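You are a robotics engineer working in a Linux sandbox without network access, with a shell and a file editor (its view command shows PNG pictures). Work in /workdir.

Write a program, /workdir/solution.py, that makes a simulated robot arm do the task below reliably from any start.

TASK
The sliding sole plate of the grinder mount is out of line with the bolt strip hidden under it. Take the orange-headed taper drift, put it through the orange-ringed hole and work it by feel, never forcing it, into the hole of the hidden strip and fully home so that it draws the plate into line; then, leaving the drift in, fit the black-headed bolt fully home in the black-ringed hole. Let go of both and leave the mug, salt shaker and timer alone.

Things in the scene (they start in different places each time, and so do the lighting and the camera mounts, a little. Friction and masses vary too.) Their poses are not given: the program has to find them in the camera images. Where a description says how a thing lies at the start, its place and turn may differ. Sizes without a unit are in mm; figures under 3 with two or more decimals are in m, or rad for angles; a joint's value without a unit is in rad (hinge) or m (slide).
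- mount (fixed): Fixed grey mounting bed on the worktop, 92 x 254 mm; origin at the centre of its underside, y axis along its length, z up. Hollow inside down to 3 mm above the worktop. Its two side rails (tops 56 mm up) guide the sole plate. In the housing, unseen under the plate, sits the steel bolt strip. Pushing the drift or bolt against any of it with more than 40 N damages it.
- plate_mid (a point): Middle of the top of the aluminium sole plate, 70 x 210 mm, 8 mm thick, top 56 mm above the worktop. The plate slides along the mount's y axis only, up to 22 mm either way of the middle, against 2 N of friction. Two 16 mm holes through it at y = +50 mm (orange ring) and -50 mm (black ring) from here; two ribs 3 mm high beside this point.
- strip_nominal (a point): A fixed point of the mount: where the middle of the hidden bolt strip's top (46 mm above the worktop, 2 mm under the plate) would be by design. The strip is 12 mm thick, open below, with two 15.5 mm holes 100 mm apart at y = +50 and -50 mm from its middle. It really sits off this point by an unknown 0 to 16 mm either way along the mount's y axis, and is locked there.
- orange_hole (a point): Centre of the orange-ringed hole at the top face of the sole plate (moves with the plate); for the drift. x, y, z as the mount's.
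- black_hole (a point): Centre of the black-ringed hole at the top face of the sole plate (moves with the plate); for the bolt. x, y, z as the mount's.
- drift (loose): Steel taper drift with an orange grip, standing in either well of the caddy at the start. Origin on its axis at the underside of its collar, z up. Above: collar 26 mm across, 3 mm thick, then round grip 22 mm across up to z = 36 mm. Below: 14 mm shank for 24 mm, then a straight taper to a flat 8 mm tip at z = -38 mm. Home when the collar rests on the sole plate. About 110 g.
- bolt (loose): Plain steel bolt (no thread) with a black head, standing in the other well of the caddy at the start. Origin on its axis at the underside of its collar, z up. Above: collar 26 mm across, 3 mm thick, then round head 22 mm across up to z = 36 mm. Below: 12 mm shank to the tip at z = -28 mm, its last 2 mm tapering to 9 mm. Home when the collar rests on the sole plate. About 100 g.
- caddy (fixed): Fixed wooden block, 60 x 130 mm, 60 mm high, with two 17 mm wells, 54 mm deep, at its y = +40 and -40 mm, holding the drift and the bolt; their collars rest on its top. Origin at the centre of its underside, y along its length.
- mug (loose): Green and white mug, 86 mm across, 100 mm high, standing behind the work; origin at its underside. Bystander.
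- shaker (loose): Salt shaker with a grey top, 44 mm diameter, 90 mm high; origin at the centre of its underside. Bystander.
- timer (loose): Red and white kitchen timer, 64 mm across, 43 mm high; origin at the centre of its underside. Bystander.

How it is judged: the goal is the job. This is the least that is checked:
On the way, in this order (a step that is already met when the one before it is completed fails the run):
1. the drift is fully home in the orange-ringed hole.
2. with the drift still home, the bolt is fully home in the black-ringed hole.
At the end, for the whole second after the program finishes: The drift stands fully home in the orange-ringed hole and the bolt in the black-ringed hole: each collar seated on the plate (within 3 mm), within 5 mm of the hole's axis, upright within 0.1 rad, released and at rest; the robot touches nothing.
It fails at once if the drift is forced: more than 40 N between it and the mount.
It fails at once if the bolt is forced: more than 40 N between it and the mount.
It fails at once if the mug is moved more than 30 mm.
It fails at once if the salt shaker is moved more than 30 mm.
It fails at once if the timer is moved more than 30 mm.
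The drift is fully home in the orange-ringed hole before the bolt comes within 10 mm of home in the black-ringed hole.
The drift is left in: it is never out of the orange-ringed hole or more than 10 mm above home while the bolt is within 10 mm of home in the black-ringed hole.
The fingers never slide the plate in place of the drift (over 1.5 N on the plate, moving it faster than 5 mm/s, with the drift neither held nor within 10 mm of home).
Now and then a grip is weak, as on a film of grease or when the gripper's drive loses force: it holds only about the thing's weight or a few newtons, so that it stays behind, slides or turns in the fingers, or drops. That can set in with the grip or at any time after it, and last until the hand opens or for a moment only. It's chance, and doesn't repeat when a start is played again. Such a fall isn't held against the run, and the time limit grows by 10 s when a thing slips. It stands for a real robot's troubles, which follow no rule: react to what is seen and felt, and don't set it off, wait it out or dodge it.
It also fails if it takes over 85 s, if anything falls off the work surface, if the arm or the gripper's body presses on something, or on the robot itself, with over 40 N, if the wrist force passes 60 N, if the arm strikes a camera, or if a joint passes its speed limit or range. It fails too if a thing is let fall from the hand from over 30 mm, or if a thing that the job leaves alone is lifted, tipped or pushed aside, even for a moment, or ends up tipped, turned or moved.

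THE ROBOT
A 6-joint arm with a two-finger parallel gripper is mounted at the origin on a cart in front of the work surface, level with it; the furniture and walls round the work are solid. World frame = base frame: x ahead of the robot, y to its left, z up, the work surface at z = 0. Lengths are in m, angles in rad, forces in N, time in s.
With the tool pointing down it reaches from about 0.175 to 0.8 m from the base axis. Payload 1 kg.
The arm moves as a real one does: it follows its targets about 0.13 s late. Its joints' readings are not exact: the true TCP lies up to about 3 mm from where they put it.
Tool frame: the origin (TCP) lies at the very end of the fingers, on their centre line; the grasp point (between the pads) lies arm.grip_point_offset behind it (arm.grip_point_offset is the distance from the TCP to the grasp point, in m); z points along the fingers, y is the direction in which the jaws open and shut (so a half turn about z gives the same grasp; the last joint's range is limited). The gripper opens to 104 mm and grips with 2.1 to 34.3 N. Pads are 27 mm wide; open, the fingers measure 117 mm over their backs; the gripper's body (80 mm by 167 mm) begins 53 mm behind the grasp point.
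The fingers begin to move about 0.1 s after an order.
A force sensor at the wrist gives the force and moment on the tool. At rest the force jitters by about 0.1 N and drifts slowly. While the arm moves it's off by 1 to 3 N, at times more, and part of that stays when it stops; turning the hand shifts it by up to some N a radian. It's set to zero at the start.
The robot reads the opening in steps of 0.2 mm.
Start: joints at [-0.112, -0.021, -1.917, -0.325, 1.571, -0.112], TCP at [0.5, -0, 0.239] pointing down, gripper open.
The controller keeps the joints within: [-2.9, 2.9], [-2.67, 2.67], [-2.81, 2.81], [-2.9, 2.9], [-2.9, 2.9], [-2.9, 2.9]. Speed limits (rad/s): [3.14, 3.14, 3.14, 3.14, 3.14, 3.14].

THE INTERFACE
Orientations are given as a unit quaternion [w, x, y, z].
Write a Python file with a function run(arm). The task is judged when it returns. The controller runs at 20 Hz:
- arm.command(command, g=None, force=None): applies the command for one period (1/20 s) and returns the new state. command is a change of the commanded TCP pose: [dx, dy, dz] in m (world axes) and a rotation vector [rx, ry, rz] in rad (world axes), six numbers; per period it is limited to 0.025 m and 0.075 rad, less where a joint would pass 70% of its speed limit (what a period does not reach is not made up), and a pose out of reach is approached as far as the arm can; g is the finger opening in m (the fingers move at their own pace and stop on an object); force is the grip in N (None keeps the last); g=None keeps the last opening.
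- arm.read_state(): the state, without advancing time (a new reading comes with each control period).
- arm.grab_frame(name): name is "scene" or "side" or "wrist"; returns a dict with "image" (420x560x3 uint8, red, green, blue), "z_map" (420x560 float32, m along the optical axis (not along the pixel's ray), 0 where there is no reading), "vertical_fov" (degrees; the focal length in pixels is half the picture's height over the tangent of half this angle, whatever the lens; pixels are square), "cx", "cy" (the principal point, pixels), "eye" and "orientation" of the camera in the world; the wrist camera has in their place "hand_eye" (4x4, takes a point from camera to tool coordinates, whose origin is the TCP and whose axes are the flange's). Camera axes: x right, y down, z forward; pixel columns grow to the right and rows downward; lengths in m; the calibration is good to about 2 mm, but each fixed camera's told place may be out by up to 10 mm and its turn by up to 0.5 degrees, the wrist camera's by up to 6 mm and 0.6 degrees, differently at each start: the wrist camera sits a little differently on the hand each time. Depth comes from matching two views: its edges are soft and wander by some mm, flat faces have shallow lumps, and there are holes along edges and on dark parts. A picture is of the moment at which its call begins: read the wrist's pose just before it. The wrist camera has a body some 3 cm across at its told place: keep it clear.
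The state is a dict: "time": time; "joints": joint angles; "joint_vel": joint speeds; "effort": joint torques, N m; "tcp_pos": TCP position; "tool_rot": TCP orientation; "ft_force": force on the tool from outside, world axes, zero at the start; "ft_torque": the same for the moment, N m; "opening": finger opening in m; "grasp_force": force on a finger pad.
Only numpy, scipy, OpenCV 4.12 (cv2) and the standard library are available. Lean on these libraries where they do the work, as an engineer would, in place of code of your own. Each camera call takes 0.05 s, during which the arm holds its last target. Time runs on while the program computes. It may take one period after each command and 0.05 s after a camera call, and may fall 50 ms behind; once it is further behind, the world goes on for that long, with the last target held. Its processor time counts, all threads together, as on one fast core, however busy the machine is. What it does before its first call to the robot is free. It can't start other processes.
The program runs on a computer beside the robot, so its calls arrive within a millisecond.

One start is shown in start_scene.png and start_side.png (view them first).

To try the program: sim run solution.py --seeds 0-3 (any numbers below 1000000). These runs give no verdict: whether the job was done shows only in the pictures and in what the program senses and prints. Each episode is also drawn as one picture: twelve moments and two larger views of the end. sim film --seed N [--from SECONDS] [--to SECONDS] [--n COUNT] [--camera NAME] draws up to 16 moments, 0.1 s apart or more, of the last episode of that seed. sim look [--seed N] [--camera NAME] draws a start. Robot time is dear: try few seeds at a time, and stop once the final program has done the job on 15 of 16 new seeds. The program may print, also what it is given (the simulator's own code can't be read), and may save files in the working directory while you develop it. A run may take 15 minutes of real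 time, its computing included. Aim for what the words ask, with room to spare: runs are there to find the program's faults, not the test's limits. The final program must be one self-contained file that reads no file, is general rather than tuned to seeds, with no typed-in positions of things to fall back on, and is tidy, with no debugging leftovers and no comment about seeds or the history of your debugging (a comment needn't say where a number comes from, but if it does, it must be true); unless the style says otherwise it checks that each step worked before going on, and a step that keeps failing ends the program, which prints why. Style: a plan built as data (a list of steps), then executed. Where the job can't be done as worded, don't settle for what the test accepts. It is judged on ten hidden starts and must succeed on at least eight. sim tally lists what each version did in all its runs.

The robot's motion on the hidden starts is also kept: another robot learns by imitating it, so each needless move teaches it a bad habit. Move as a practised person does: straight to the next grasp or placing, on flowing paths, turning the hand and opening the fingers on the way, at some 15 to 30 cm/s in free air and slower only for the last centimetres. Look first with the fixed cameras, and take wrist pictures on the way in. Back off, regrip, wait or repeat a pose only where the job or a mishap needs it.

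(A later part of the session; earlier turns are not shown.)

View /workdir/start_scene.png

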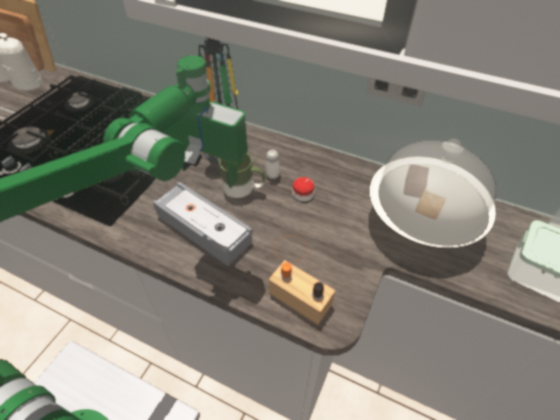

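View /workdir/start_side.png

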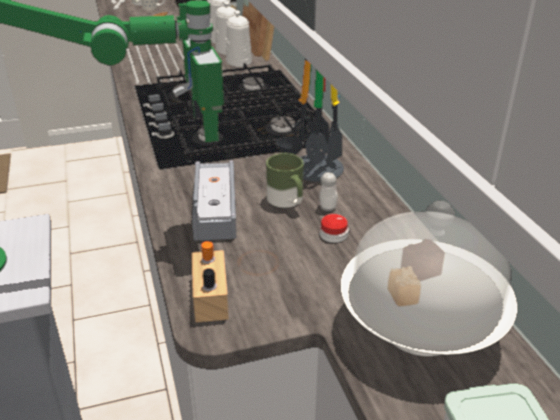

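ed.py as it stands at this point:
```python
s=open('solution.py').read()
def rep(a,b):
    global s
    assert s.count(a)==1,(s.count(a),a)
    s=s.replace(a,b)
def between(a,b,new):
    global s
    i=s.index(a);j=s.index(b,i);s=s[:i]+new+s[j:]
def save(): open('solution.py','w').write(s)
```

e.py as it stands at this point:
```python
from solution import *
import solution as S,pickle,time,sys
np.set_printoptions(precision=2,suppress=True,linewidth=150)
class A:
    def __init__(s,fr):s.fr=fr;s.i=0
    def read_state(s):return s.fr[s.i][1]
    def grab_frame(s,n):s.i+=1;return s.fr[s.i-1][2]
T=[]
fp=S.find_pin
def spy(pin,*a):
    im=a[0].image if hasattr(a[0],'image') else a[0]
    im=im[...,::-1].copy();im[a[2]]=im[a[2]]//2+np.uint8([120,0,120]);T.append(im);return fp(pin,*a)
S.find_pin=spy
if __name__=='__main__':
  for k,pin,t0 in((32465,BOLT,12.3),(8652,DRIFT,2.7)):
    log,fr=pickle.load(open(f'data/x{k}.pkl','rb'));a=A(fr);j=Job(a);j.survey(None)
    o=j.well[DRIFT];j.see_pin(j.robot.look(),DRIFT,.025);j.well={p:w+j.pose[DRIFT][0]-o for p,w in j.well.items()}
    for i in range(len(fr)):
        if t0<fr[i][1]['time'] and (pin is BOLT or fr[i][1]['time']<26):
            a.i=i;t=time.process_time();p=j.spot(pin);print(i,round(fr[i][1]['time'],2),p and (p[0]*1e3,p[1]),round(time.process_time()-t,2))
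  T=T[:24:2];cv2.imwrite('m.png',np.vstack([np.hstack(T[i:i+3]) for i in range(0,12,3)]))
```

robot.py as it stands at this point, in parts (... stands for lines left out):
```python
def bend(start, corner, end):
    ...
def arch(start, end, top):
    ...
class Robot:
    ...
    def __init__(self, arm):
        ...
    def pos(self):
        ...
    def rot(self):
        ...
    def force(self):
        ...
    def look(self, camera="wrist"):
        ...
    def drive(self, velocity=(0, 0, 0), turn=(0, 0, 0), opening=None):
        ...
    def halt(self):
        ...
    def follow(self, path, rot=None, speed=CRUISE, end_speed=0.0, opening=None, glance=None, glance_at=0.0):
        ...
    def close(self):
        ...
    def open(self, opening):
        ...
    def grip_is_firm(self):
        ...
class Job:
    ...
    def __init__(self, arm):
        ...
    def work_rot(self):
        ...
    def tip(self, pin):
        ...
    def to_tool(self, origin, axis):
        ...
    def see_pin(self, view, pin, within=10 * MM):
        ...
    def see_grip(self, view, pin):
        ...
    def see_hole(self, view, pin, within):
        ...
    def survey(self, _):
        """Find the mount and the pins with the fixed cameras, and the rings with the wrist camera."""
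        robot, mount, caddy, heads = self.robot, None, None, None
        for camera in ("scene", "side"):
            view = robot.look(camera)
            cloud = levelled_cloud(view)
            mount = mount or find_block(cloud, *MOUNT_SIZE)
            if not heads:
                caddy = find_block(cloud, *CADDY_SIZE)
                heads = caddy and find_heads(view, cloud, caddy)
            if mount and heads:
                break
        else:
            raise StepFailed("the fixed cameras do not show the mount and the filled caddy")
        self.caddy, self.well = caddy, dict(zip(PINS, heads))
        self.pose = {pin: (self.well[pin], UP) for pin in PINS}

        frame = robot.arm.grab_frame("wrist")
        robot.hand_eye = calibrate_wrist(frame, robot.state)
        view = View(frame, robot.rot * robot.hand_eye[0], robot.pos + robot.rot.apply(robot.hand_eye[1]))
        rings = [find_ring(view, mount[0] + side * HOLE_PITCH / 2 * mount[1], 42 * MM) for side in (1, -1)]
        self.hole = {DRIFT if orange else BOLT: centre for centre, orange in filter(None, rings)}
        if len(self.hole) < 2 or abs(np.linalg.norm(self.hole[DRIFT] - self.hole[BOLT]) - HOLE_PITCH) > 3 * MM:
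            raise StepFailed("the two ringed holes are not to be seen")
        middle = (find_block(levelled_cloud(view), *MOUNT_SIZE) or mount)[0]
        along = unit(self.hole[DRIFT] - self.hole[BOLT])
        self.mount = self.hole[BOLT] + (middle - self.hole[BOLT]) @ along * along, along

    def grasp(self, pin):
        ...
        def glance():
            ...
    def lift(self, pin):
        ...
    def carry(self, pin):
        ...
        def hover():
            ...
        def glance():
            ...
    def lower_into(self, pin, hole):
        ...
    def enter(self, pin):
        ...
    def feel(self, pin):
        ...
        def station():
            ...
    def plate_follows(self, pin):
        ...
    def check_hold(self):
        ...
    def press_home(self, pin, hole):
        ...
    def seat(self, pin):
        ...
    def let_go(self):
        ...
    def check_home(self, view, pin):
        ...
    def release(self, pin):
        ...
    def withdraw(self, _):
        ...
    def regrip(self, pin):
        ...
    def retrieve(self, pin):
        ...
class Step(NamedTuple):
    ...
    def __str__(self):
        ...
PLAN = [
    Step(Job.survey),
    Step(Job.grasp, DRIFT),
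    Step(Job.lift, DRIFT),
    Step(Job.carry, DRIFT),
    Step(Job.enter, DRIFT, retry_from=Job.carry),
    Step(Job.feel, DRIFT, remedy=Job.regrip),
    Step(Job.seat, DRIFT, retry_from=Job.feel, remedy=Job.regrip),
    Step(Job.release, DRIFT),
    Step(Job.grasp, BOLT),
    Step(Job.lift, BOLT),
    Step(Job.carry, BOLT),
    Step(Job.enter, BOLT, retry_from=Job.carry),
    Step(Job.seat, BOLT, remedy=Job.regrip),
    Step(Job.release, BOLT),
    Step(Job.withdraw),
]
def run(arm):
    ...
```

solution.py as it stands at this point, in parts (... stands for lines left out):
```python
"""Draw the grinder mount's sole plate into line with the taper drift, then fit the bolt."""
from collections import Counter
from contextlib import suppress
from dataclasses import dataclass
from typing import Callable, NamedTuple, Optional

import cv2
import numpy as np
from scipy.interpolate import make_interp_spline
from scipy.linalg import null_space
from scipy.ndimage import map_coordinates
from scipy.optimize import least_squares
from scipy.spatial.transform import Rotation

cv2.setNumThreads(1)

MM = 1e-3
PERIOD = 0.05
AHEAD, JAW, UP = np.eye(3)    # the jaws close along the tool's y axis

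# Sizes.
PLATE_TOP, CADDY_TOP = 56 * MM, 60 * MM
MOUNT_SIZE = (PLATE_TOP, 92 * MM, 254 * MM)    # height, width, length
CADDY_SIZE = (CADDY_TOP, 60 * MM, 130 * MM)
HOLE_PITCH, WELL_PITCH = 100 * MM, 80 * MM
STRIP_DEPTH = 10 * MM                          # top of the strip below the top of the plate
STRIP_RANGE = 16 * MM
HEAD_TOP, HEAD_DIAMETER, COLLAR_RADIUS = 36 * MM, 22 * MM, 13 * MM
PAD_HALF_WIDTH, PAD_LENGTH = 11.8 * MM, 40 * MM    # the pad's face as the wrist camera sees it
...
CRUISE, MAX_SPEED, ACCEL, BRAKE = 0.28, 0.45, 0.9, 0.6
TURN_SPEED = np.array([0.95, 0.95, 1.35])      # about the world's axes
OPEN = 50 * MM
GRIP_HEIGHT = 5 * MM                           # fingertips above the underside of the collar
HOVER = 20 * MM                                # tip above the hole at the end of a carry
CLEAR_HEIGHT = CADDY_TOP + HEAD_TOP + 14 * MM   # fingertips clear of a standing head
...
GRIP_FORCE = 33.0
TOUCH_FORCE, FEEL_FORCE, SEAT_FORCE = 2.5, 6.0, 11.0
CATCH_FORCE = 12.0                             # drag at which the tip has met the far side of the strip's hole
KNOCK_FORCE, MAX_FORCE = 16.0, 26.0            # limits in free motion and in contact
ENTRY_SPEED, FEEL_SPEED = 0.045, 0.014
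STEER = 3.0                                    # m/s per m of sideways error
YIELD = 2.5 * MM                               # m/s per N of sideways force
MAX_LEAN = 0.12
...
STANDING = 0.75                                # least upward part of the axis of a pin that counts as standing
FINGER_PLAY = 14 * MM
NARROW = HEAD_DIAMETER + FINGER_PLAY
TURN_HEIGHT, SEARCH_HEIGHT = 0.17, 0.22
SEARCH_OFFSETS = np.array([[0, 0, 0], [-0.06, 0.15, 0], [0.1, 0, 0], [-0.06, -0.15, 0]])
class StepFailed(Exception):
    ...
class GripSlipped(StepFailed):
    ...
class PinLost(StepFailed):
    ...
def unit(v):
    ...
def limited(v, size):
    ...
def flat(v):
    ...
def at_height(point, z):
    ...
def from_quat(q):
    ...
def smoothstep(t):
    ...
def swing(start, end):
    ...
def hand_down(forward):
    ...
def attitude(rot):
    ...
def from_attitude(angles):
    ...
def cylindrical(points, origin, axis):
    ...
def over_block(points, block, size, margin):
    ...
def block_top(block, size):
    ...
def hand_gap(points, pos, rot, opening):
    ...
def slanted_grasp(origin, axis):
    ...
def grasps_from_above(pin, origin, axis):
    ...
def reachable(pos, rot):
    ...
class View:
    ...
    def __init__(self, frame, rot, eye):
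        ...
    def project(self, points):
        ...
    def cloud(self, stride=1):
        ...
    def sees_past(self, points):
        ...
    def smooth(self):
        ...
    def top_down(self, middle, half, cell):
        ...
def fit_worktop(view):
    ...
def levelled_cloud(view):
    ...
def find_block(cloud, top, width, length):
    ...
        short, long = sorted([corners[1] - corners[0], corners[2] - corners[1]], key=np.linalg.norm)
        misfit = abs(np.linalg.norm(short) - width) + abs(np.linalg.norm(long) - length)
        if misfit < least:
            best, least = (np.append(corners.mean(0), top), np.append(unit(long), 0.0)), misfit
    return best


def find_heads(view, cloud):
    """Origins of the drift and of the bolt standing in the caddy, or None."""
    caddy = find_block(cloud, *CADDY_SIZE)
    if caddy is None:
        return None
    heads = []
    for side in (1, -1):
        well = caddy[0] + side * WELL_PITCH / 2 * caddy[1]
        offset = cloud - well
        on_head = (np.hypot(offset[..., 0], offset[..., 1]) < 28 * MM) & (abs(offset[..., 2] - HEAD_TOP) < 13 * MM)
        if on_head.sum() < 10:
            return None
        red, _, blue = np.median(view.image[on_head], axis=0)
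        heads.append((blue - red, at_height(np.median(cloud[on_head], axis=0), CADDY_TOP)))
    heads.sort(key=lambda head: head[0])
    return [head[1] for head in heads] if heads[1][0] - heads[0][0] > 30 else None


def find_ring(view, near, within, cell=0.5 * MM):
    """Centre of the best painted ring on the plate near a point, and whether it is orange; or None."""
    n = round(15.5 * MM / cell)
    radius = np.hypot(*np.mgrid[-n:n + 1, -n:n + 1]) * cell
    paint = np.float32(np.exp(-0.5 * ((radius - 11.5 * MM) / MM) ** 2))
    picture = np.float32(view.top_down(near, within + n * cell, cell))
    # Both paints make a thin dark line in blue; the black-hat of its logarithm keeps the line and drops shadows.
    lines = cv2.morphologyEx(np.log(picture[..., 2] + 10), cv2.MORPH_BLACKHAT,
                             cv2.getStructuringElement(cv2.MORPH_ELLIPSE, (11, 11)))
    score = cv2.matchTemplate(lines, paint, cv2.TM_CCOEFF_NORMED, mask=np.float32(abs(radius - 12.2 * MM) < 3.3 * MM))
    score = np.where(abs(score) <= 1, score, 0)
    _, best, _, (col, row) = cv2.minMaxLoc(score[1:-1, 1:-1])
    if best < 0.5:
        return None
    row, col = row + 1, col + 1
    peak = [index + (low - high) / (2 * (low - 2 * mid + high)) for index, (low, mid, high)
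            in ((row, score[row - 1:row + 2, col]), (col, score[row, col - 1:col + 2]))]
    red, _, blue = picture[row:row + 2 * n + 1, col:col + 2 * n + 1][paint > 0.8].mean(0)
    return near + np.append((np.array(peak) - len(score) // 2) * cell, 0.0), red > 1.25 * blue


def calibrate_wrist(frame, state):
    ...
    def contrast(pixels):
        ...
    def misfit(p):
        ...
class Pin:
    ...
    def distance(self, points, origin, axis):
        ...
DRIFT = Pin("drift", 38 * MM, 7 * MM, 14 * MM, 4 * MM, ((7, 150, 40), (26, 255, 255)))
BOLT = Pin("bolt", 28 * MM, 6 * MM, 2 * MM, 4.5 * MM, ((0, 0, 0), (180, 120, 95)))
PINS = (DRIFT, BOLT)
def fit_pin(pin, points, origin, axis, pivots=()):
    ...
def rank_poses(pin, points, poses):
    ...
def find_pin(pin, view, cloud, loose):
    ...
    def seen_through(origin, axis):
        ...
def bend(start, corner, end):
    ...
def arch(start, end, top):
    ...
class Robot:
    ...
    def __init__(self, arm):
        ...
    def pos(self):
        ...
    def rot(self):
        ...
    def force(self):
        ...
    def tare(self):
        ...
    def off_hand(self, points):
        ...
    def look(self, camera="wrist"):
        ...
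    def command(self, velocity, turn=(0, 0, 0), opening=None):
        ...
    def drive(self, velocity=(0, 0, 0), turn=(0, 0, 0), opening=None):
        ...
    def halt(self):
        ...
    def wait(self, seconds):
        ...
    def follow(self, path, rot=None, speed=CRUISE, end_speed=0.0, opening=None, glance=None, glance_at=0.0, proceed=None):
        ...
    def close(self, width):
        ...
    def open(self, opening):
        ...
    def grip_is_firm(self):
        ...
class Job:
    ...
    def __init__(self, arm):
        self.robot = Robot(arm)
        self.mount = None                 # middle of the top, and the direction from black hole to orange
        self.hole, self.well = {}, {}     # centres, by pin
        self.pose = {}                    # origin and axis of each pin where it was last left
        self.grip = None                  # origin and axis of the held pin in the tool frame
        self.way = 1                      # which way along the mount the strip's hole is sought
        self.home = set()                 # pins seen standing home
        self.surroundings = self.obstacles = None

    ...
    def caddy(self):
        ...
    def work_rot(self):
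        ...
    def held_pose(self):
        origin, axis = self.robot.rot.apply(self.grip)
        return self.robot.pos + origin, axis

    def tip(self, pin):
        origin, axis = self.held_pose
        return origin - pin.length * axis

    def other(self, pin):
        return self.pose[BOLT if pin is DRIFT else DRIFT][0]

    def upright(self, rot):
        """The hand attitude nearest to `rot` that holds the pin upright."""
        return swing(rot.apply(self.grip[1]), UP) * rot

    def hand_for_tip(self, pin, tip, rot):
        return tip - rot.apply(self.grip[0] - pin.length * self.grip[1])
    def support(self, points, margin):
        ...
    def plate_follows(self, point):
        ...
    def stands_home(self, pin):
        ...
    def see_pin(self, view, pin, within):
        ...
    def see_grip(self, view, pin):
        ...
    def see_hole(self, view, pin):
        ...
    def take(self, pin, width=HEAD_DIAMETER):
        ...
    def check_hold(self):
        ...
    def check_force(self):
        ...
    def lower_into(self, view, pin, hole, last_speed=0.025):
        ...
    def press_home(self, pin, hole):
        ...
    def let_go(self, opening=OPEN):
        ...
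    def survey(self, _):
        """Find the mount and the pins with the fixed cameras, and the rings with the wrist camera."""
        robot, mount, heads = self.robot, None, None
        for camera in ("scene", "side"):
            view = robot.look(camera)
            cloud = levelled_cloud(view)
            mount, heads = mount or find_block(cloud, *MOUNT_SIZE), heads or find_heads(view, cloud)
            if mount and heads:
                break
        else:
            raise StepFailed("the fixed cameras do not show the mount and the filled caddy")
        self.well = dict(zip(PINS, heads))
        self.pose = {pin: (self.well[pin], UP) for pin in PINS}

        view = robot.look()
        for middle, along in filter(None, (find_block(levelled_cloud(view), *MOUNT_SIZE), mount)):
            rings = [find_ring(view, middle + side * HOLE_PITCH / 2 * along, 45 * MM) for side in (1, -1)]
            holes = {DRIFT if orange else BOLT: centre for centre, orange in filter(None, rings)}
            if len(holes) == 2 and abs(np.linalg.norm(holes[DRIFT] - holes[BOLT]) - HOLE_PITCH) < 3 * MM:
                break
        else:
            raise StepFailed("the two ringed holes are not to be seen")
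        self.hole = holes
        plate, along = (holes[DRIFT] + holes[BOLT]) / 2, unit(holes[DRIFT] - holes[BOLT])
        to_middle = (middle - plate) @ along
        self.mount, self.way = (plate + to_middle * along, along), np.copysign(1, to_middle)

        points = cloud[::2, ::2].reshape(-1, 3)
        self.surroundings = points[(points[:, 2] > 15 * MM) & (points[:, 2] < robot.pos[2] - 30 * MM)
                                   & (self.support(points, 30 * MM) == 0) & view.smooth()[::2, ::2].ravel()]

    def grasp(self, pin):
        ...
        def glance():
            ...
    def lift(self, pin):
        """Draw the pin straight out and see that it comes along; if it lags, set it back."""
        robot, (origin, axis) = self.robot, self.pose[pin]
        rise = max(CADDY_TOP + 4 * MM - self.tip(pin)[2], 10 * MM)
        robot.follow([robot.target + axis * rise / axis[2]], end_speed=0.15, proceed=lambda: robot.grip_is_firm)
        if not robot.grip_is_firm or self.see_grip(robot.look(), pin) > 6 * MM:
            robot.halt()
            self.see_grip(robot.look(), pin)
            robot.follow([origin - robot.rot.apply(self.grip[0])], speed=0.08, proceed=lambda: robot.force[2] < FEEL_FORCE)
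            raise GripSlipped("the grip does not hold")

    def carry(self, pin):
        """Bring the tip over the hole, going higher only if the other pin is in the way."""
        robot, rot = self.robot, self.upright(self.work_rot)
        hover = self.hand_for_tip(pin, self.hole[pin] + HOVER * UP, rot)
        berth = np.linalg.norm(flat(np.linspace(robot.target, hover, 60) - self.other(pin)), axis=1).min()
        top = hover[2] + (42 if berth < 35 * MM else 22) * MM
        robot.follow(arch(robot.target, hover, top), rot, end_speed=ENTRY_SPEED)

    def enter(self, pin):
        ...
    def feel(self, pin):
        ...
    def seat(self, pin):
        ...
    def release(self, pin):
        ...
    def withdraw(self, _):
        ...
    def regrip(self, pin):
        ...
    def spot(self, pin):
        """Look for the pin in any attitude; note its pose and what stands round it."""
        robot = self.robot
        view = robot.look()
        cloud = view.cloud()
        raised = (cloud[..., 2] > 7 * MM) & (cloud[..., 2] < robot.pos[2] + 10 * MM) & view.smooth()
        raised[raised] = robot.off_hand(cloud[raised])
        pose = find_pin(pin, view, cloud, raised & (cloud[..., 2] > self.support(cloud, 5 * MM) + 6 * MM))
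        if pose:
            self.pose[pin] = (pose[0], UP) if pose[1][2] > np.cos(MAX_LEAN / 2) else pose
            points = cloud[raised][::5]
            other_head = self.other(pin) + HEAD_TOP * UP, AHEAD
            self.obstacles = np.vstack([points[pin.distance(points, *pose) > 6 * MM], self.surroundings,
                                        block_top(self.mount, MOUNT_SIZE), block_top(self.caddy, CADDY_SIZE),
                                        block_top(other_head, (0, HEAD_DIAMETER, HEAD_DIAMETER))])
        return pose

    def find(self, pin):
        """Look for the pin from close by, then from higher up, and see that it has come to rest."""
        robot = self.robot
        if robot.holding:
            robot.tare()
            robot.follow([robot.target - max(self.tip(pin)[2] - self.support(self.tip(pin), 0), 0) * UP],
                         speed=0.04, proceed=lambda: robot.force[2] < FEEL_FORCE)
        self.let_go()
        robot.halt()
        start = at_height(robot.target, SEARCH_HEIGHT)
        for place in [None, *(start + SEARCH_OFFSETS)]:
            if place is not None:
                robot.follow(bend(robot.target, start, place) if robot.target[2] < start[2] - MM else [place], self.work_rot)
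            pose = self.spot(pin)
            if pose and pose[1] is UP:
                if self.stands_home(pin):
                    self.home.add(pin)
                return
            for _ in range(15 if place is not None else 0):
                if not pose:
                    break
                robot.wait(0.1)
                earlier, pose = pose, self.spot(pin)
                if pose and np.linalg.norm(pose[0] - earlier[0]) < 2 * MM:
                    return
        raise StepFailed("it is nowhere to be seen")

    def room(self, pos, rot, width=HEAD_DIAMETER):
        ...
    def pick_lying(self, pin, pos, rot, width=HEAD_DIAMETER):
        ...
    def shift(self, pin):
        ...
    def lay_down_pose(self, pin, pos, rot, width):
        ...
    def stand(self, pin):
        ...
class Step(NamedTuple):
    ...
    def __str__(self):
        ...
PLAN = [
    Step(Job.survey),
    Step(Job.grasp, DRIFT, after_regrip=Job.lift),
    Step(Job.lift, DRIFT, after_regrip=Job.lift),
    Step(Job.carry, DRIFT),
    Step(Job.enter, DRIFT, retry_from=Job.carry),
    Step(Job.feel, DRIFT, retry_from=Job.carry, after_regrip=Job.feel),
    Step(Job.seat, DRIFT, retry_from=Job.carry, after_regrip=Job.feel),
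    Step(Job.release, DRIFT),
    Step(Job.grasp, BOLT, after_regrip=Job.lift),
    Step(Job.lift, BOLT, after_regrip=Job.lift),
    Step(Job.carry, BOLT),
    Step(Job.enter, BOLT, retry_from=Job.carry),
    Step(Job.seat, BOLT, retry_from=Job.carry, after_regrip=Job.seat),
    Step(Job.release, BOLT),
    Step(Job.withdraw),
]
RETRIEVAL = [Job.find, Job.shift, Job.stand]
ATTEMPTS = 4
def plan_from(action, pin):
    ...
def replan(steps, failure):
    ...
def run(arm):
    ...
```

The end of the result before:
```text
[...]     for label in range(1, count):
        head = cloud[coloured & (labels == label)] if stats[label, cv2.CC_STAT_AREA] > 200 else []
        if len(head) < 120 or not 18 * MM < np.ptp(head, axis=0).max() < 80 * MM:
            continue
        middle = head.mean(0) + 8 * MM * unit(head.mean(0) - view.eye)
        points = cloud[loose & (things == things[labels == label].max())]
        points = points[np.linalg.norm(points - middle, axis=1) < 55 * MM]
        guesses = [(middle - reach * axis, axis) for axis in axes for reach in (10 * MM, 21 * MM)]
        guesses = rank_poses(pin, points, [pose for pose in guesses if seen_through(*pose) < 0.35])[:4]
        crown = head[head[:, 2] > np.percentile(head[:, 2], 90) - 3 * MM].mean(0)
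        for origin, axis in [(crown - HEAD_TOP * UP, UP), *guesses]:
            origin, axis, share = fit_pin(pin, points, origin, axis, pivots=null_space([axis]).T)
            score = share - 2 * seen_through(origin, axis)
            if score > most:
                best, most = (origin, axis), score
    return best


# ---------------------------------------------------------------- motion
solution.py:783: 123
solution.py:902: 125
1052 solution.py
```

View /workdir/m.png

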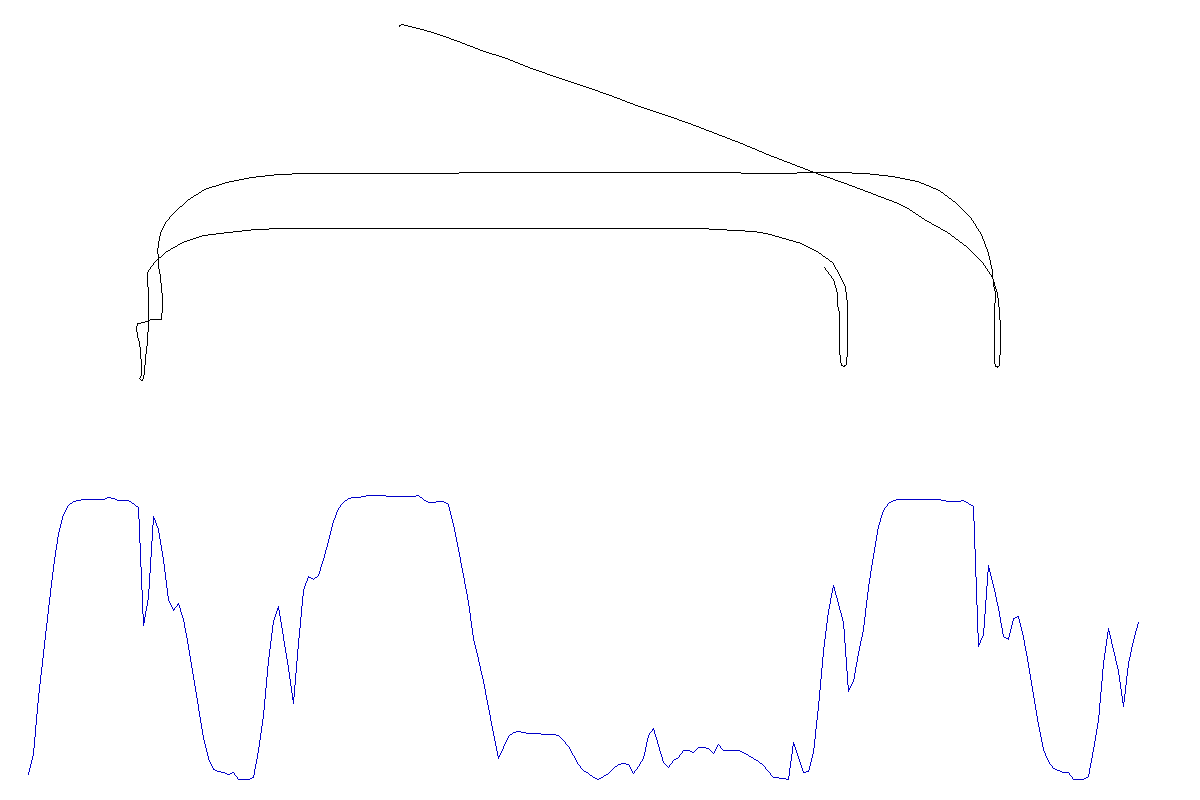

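```bash
cd /workdir; cp solution.py old.py; python3 - <<'E'
from ed import *
between("def find_heads","def find_ring",'''def find_heads(view, cloud):
    """Origins of the drift and of the bolt in the caddy: an orange and a black knob a well pitch apart; or None."""
    mask = (abs(cloud[..., 2] - CADDY_TOP - HEAD_TOP) < 13 * MM) & (np.hypot(cloud[..., 0], cloud[..., 1]) < REACH)
    count, labels = cv2.connectedComponents(cv2.morphologyEx(np.uint8(mask), cv2.MORPH_CLOSE, np.ones((3, 3))))
    points, colours, labels = cloud[mask], view.image[mask], labels[mask]
    orange, black = [], []
    for label in range(1, count):
        knob = points[labels == label]
        if len(knob) >= 12 and np.ptp(np.percentile(knob, [10, 90], axis=0), axis=0).max() < 35 * MM:
            red, _, blue = np.median(colours[labels == label], axis=0)
            (orange if red - blue > 45 else black).append((len(knob), at_height(np.median(knob, axis=0), CADDY_TOP)))
    pairs = [(m * n, (drift, bolt)) for m, drift in orange for n, bolt in black
             if abs(np.linalg.norm(drift - bolt) - WELL_PITCH) < 12 * MM]
    return max(pairs, key=lambda pair: pair[0])[1] if pairs else None


''')
import ed
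ed.s=ed.s.replace(") < 0.8)",") < REACH)")
rep("PERIOD = 0.05\n","PERIOD = 0.05\nREACH = 0.8\n")
rep('''        else:
            raise StepFailed("the fixed cameras do not show the mount and the filled caddy")''','''        if not heads:
            raise StepFailed("the fixed cameras do not show the drift and the bolt in the caddy")''')
between("        berth = np","        robot.follow(arch(robot.target, hover",'''        line = flat(robot.target), unit(flat(hover - robot.target))
        things = np.vstack([self.surroundings[self.surroundings[:, 2] < 0.12], self.other_head(pin)])
        along, beside = cylindrical(flat(things), *line)
        under = things[(beside < 30 * MM) & (along > 0) & (along < np.linalg.norm(flat(hover - robot.target))), 2]
        tip_height = max(np.percentile(under, 90) if len(under) > 10 else 0, PLATE_TOP + HOVER) + 22 * MM
        top = self.hand_for_tip(pin, tip_height * UP, rot)[2]
''')
rep("going higher only if the other pin is in the way","going higher only if something stands in the way")
between("    def other(","    def upright",'''    def other_head(self, pin):
        """Points on the top of the other pin's head."""
        origin, _ = self.pose[BOLT if pin is DRIFT else DRIFT]
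        return block_top((origin + HEAD_TOP * UP, AHEAD), (0, HEAD_DIAMETER, HEAD_DIAMETER))

''')
rep("            other_head = self.other(pin) + HEAD_TOP * UP, AHEAD\n","")
rep("block_top(other_head, (0, HEAD_DIAMETER, HEAD_DIAMETER))])","self.other_head(pin)])")
rep("        self.surroundings = self.obstacles = None\n","        self.surroundings = None          # points on what stands round the work\n        self.obstacles = None             # points on everything round a fallen pin\n")
rep("self.grip[0])], speed=0.08, proceed","self.grip[0])], speed=0.08,\n                         proceed")
rep("                robot.follow(bend(robot.target, start, place) if robot.target[2] < start[2] - MM else [place], self.work_rot)","                rising = robot.target[2] < SEARCH_HEIGHT - MM\n                robot.follow(bend(robot.target, start, place) if rising else [place], self.work_rot)")
rep("\n\ndef unit(","\n\n# ---------------------------------------------------------------- geometry\n\ndef unit(")
rep('then fit the bolt."""','''then fit the bolt.

PLAN, near the end, lists the steps and `run` executes them. A step whose check fails is replanned: a fresh grip,
a retrieval or a new approach. The drift and the bolt are both called pins; a pin's pose is its origin (the underside
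of its collar) and its axis (from tip to head).
"""''')
save()
E
cat > k.py <<'E'
from e import *
import old,glob
for f in sorted(glob.glob('data/r[0-9]*.pkl')+glob.glob('data/s?.pkl')):
    try: d=pickle.load(open(f,'rb'))
    except Exception: continue
    if isinstance(d,dict):
        fr=[(n,d['state'],d[n]) for n in('scene','wrist')];v=View(d['side'],from_quat(d['side']['orientation']),d['side']['eye']);print('side',find_heads(v,levelled_cloud(v)))
    else: fr=d[1]
    j=Job(A(fr));j.survey(None);o=old.Job(A(fr));o.survey(None);tops=[]
    for p in PINS:
        j.grip=np.array([.007*UP,-UP]);j.robot.target=at_height(j.well[p],.105);j.robot.follow=lambda path,*a,**k:tops.append(round(path[:,2].max()-.007-p.length,3));j.carry(p);j.pose[p]=j.hole[p],UP
    print(f,[round(float(np.linalg.norm(j.well[p]-o.well[q])*1e3),1) for p,q in zip(PINS,old.PINS)],np.array(tops)*1e3)
E
python3 k.py
```

```text
data/r1.pkl [0.0, 0.0] [118.  98.]
data/r10227.pkl [0.0, 0.0] [118.  98.]
data/r10435.pkl [0.0, 0.0] [98. 98.]
data/r11083.pkl [0.0, 0.0] [118.  98.]
data/r17743.pkl [0.0, 0.0] [98. 98.]
data/r21415.pkl [0.0, 0.0] [118.  98.]
data/r26192.pkl [0.0, 0.0] [118.  98.]
data/r28105.pkl [0.0, 0.0] [118.  98.]
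data/r28561.pkl [0.0, 0.0] [98. 98.]
data/r33759.pkl [0.0, 0.0] [118.  98.]
data/r34622.pkl [0.0, 0.0] [118.  98.]
data/r3744.pkl [0.0, 0.0] [118.  98.]
data/r39207.pkl [0.0, 0.0] [118.  98.]
data/r42321.pkl [0.0, 0.0] [118.  98.]
side (array([ 0.49, -0.22,  0.06]), array([ 0.46, -0.14,  0.06]))
data/s0.pkl [0.0, 0.0] [118.  98.]
side (array([ 0.46, -0.22,  0.06]), array([ 0.44, -0.29,  0.06]))
data/s1.pkl [0.0, 0.0] [98. 98.]
side (array([ 0.48, -0.3 ,  0.06]), array([ 0.46, -0.22,  0.06]))
data/s2.pkl [0.0, 0.0] [118.  98.]
side (array([ 0.51, -0.21,  0.06]), array([ 0.5 , -0.29,  0.06]))
data/s3.pkl [0.0, 0.0] [98. 98.]
side (array([ 0.49, -0.29,  0.06]), array([ 0.49, -0.22,  0.06]))
data/s4.pkl [0.0, 0.0] [118.  98.]
side (array([ 0.51, -0.33,  0.06]), array([ 0.48, -0.25,  0.06]))
data/s5.pkl [0.0, 0.0] [118.  98.]
```

```bash
cd /workdir; sim run solution.py --seeds 100-107
```

```text
seed 100: ran (18.6 s, 0.05 s of it while the program computed)
  peaks (forces smoothed over 0.04 s; joint_speed as a share of its limit): {'wrist_N': 11.48, 'joint_speed': 0.18}
  printed:
    Done: the drift and the bolt stand home.
seed 101: ran (15.35 s)
  peaks (forces smoothed over 0.04 s; joint_speed as a share of its limit): {'wrist_N': 10.55, 'joint_speed': 0.2}
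  printed:
    Done: the drift and the bolt stand home.
seed 102: ran (17.3 s)
  peaks (forces smoothed over 0.04 s; joint_speed as a share of its limit): {'wrist_N': 8.98, 'joint_speed': 0.22}
  printed:
    Done: the drift and the bolt stand home.
seed 103: ran (16.7 s, 0.05 s of it while the program computed)
  peaks (forces smoothed over 0.04 s; joint_speed as a share of its limit): {'wrist_N': 12.08, 'joint_speed': 0.28}
  printed:
    Done: the drift and the bolt stand home.
seed 104: ran (17.1 s)
  peaks (forces smoothed over 0.04 s; joint_speed as a share of its limit): {'wrist_N': 12.24, 'joint_speed': 0.2}
  printed:
    Done: the drift and the bolt stand home.
seed 105: ran (18.05 s)
  peaks (forces smoothed over 0.04 s; joint_speed as a share of its limit): {'wrist_N': 10.37, 'joint_speed': 0.2}
  printed:
    lift (bolt): the grip does not hold; trying again.
    Done: the drift and the bolt stand home.
seed 106: ran (18.45 s)
  peaks (forces smoothed over 0.04 s; joint_speed as a share of its limit): {'wrist_N': 9.33, 'joint_speed': 0.21}
  printed:
    Done: the drift and the bolt stand home.
seed 107: ran (16.85 s)
  peaks (forces smoothed over 0.04 s; joint_speed as a share of its limit): {'wrist_N': 9.07, 'joint_speed': 0.2}
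  printed:
    Done: the drift and the bolt stand home.
seed 100 drawn, picture: /workdir/pics/film_33_100.png
seed 101 drawn, picture: /workdir/pics/film_33_101.png
seed 102 drawn, picture: /workdir/pics/film_33_102.png
seed 103 drawn, picture: /workdir/pics/film_33_103.png
seed 104 drawn, picture: /workdir/pics/film_33_104.png
seed 105 drawn, picture: /workdir/pics/film_33_105.png
seed 106 drawn, picture: /workdir/pics/film_33_106.png
seed 107 drawn, picture: /workdir/pics/film_33_107.png
8 run
```

```bash
cd /workdir; sim run solution.py --seeds 108-115; python3 - <<'E'
import cv2,glob,numpy as np
I=[cv2.imread(glob.glob(f'pics/film_*_{s}.png')[0]) for s in range(100,116)]
for n,sl in(('m',slice(0,600)),('m2',slice(600,1200))):
    T=[cv2.resize(i[675:,sl],(440,330),interpolation=cv2.INTER_AREA) if n=='m' else i[725:1055,680:1120] for i in I]
    cv2.imwrite(n+'.png',np.vstack([np.hstack(T[i:i+4]) for i in range(0,16,4)]))
E
sim tally
```

View /workdir/m.png

View /workdir/m2.png

```text
seed 108: ran (15.0 s)
  peaks (forces smoothed over 0.04 s; joint_speed as a share of its limit): {'wrist_N': 10.48, 'joint_speed': 0.2}
  printed:
    Done: the drift and the bolt stand home.
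seed 109: ran (18.15 s, 0.05 s of it while the program computed)
  peaks (forces smoothed over 0.04 s; joint_speed as a share of its limit): {'wrist_N': 9.12, 'joint_speed': 0.19}
  printed:
    Done: the drift and the bolt stand home.
seed 110: ran (14.85 s)
  peaks (forces smoothed over 0.04 s; joint_speed as a share of its limit): {'wrist_N': 11.23, 'joint_speed': 0.22}
  printed:
    Done: the drift and the bolt stand home.
seed 111: ran (17.25 s)
  peaks (forces smoothed over 0.04 s; joint_speed as a share of its limit): {'wrist_N': 10.59, 'joint_speed': 0.21}
  printed:
    Done: the drift and the bolt stand home.
seed 112: ran (15.4 s)
  peaks (forces smoothed over 0.04 s; joint_speed as a share of its limit): {'wrist_N': 9.21, 'joint_speed': 0.19}
  printed:
    Done: the drift and the bolt stand home.
seed 113: ran (15.35 s)
  peaks (forces smoothed over 0.04 s; joint_speed as a share of its limit): {'wrist_N': 11.59, 'joint_speed': 0.2}
  printed:
    Done: the drift and the bolt stand home.
seed 114: ran (16.3 s)
  peaks (forces smoothed over 0.04 s; joint_speed as a share of its limit): {'wrist_N': 10.16, 'joint_speed': 0.24}
  printed:
    Done: the drift and the bolt stand home.
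seed 115: ran (16.25 s)
  peaks (forces smoothed over 0.04 s; joint_speed as a share of its limit): {'wrist_N': 10.45, 'joint_speed': 0.23}
  printed:
    Done: the drift and the bolt stand home.
seed 108 drawn, picture: /workdir/pics/film_41_108.png
seed 109 drawn, picture: /workdir/pics/film_41_109.png
seed 110 drawn, picture: /workdir/pics/film_41_110.png
seed 111 drawn, picture: /workdir/pics/film_41_111.png
seed 112 drawn, picture: /workdir/pics/film_41_112.png
seed 113 drawn, picture: /workdir/pics/film_41_113.png
seed 114 drawn, picture: /workdir/pics/film_41_114.png
seed 115 drawn, picture: /workdir/pics/film_41_115.png
8 run
versions 1-5: 14 runs
version 6, dev.py: 1 runs, on seeds 10; peak wrist force 62 N, highest fall 58 mm, largest shift of a thing to be left alone 0 mm
version 7, dev.py: 1 runs, on seeds 11; peak wrist force 12 N, highest fall 0 mm, largest shift of a thing to be left alone 0 mm
version 8, dev.py: 1 runs, on seeds 10; peak wrist force 10 N, highest fall 58 mm, largest shift of a thing to be left alone 0 mm
version 9, dev.py: 1 runs, on seeds 12; peak wrist force 11 N, highest fall 0 mm, largest shift of a thing to be left alone 0 mm
version 10, dev.py: 1 runs, on seeds 13; peak wrist force 9 N, highest fall 34 mm, largest shift of a thing to be left alone 0 mm
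version 11, dev.py: 1 runs, on seeds 14; peak wrist force 10 N, highest fall 24 mm, largest shift of a thing to be left alone 0 mm
version 12, dev.py: 1 runs, on seeds 15; peak wrist force 11 N, highest fall 3 mm, largest shift of a thing to be left alone 0 mm
version 13, dev.py: 1 runs, on seeds 14; peak wrist force 14 N, highest fall 31 mm, largest shift of a thing to be left alone 0 mm
version 14, dev.py: 1 runs, on seeds 16; peak wrist force 7 N, highest fall 47 mm, largest shift of a thing to be left alone 0 mm
version 15, dev.py: 1 runs, on seeds 16; peak wrist force 11 N, highest fall 46 mm, largest shift of a thing to be left alone 0 mm
version 16, dev.py: 1 runs, on seeds 17; peak wrist force 9 N, highest fall 72 mm, largest shift of a thing to be left alone 0 mm
version 17, solution.py as it stands: 16 runs, on seeds 100-115; peak wrist force 12 N, highest fall 0 mm, largest shift of a thing to be left alone 0 mm
```

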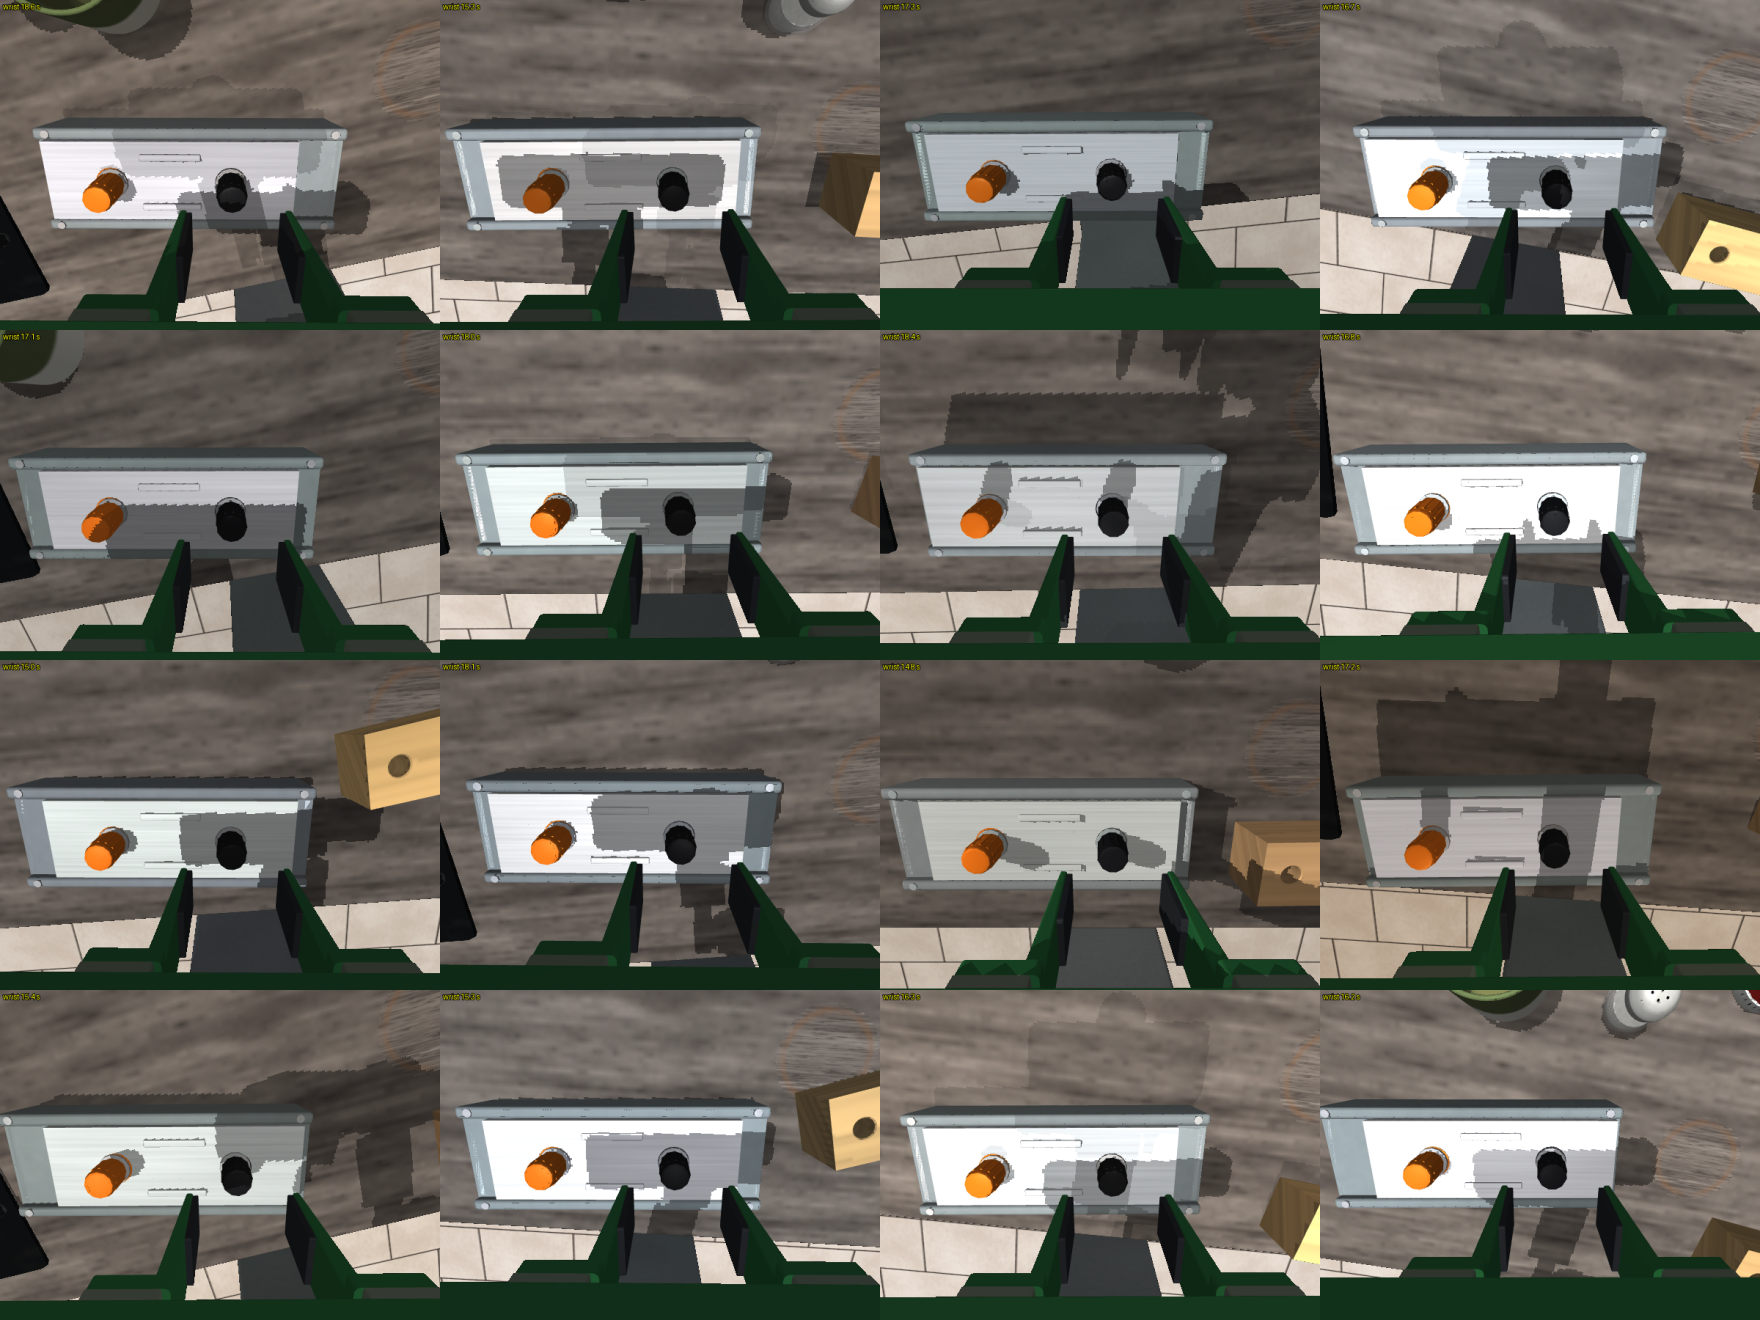

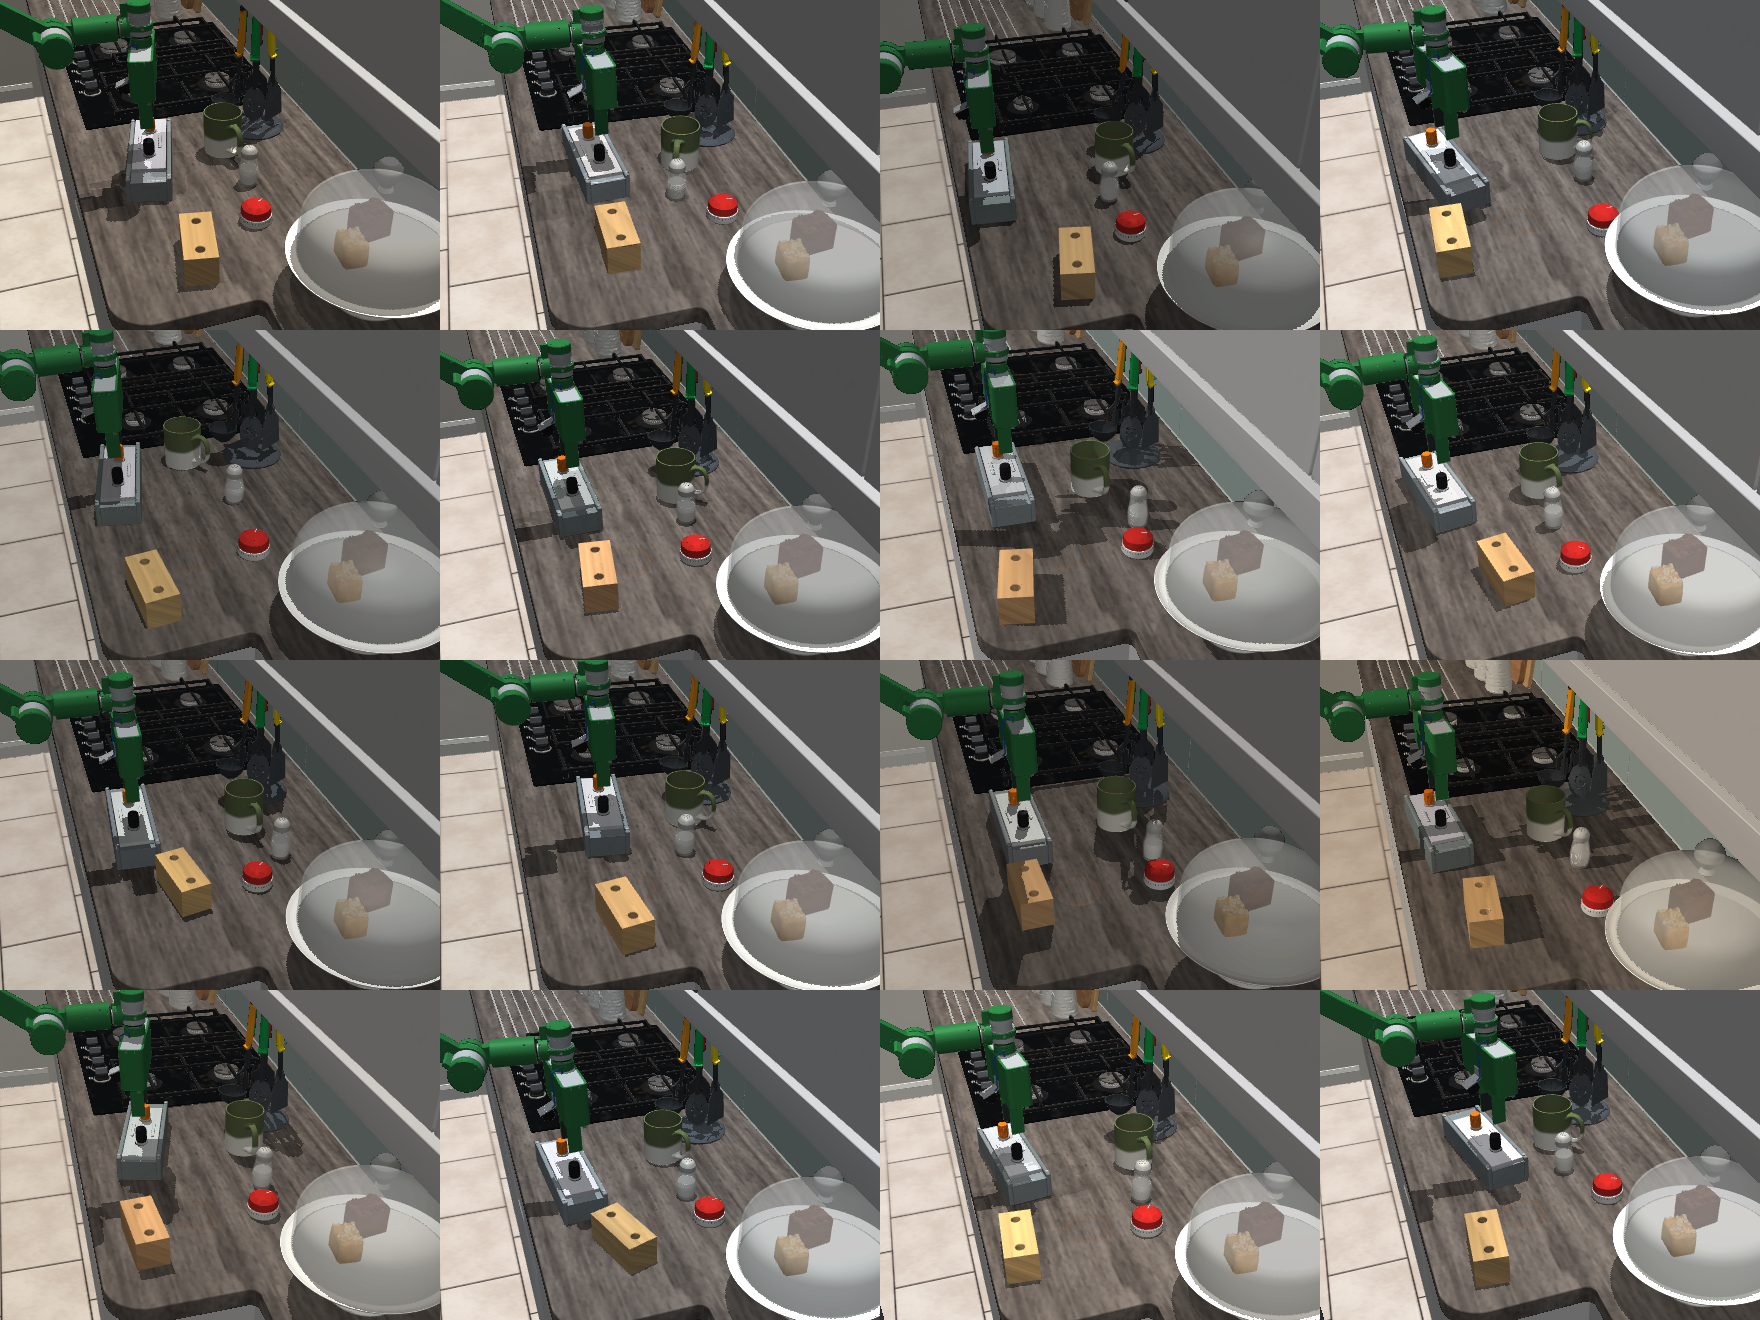

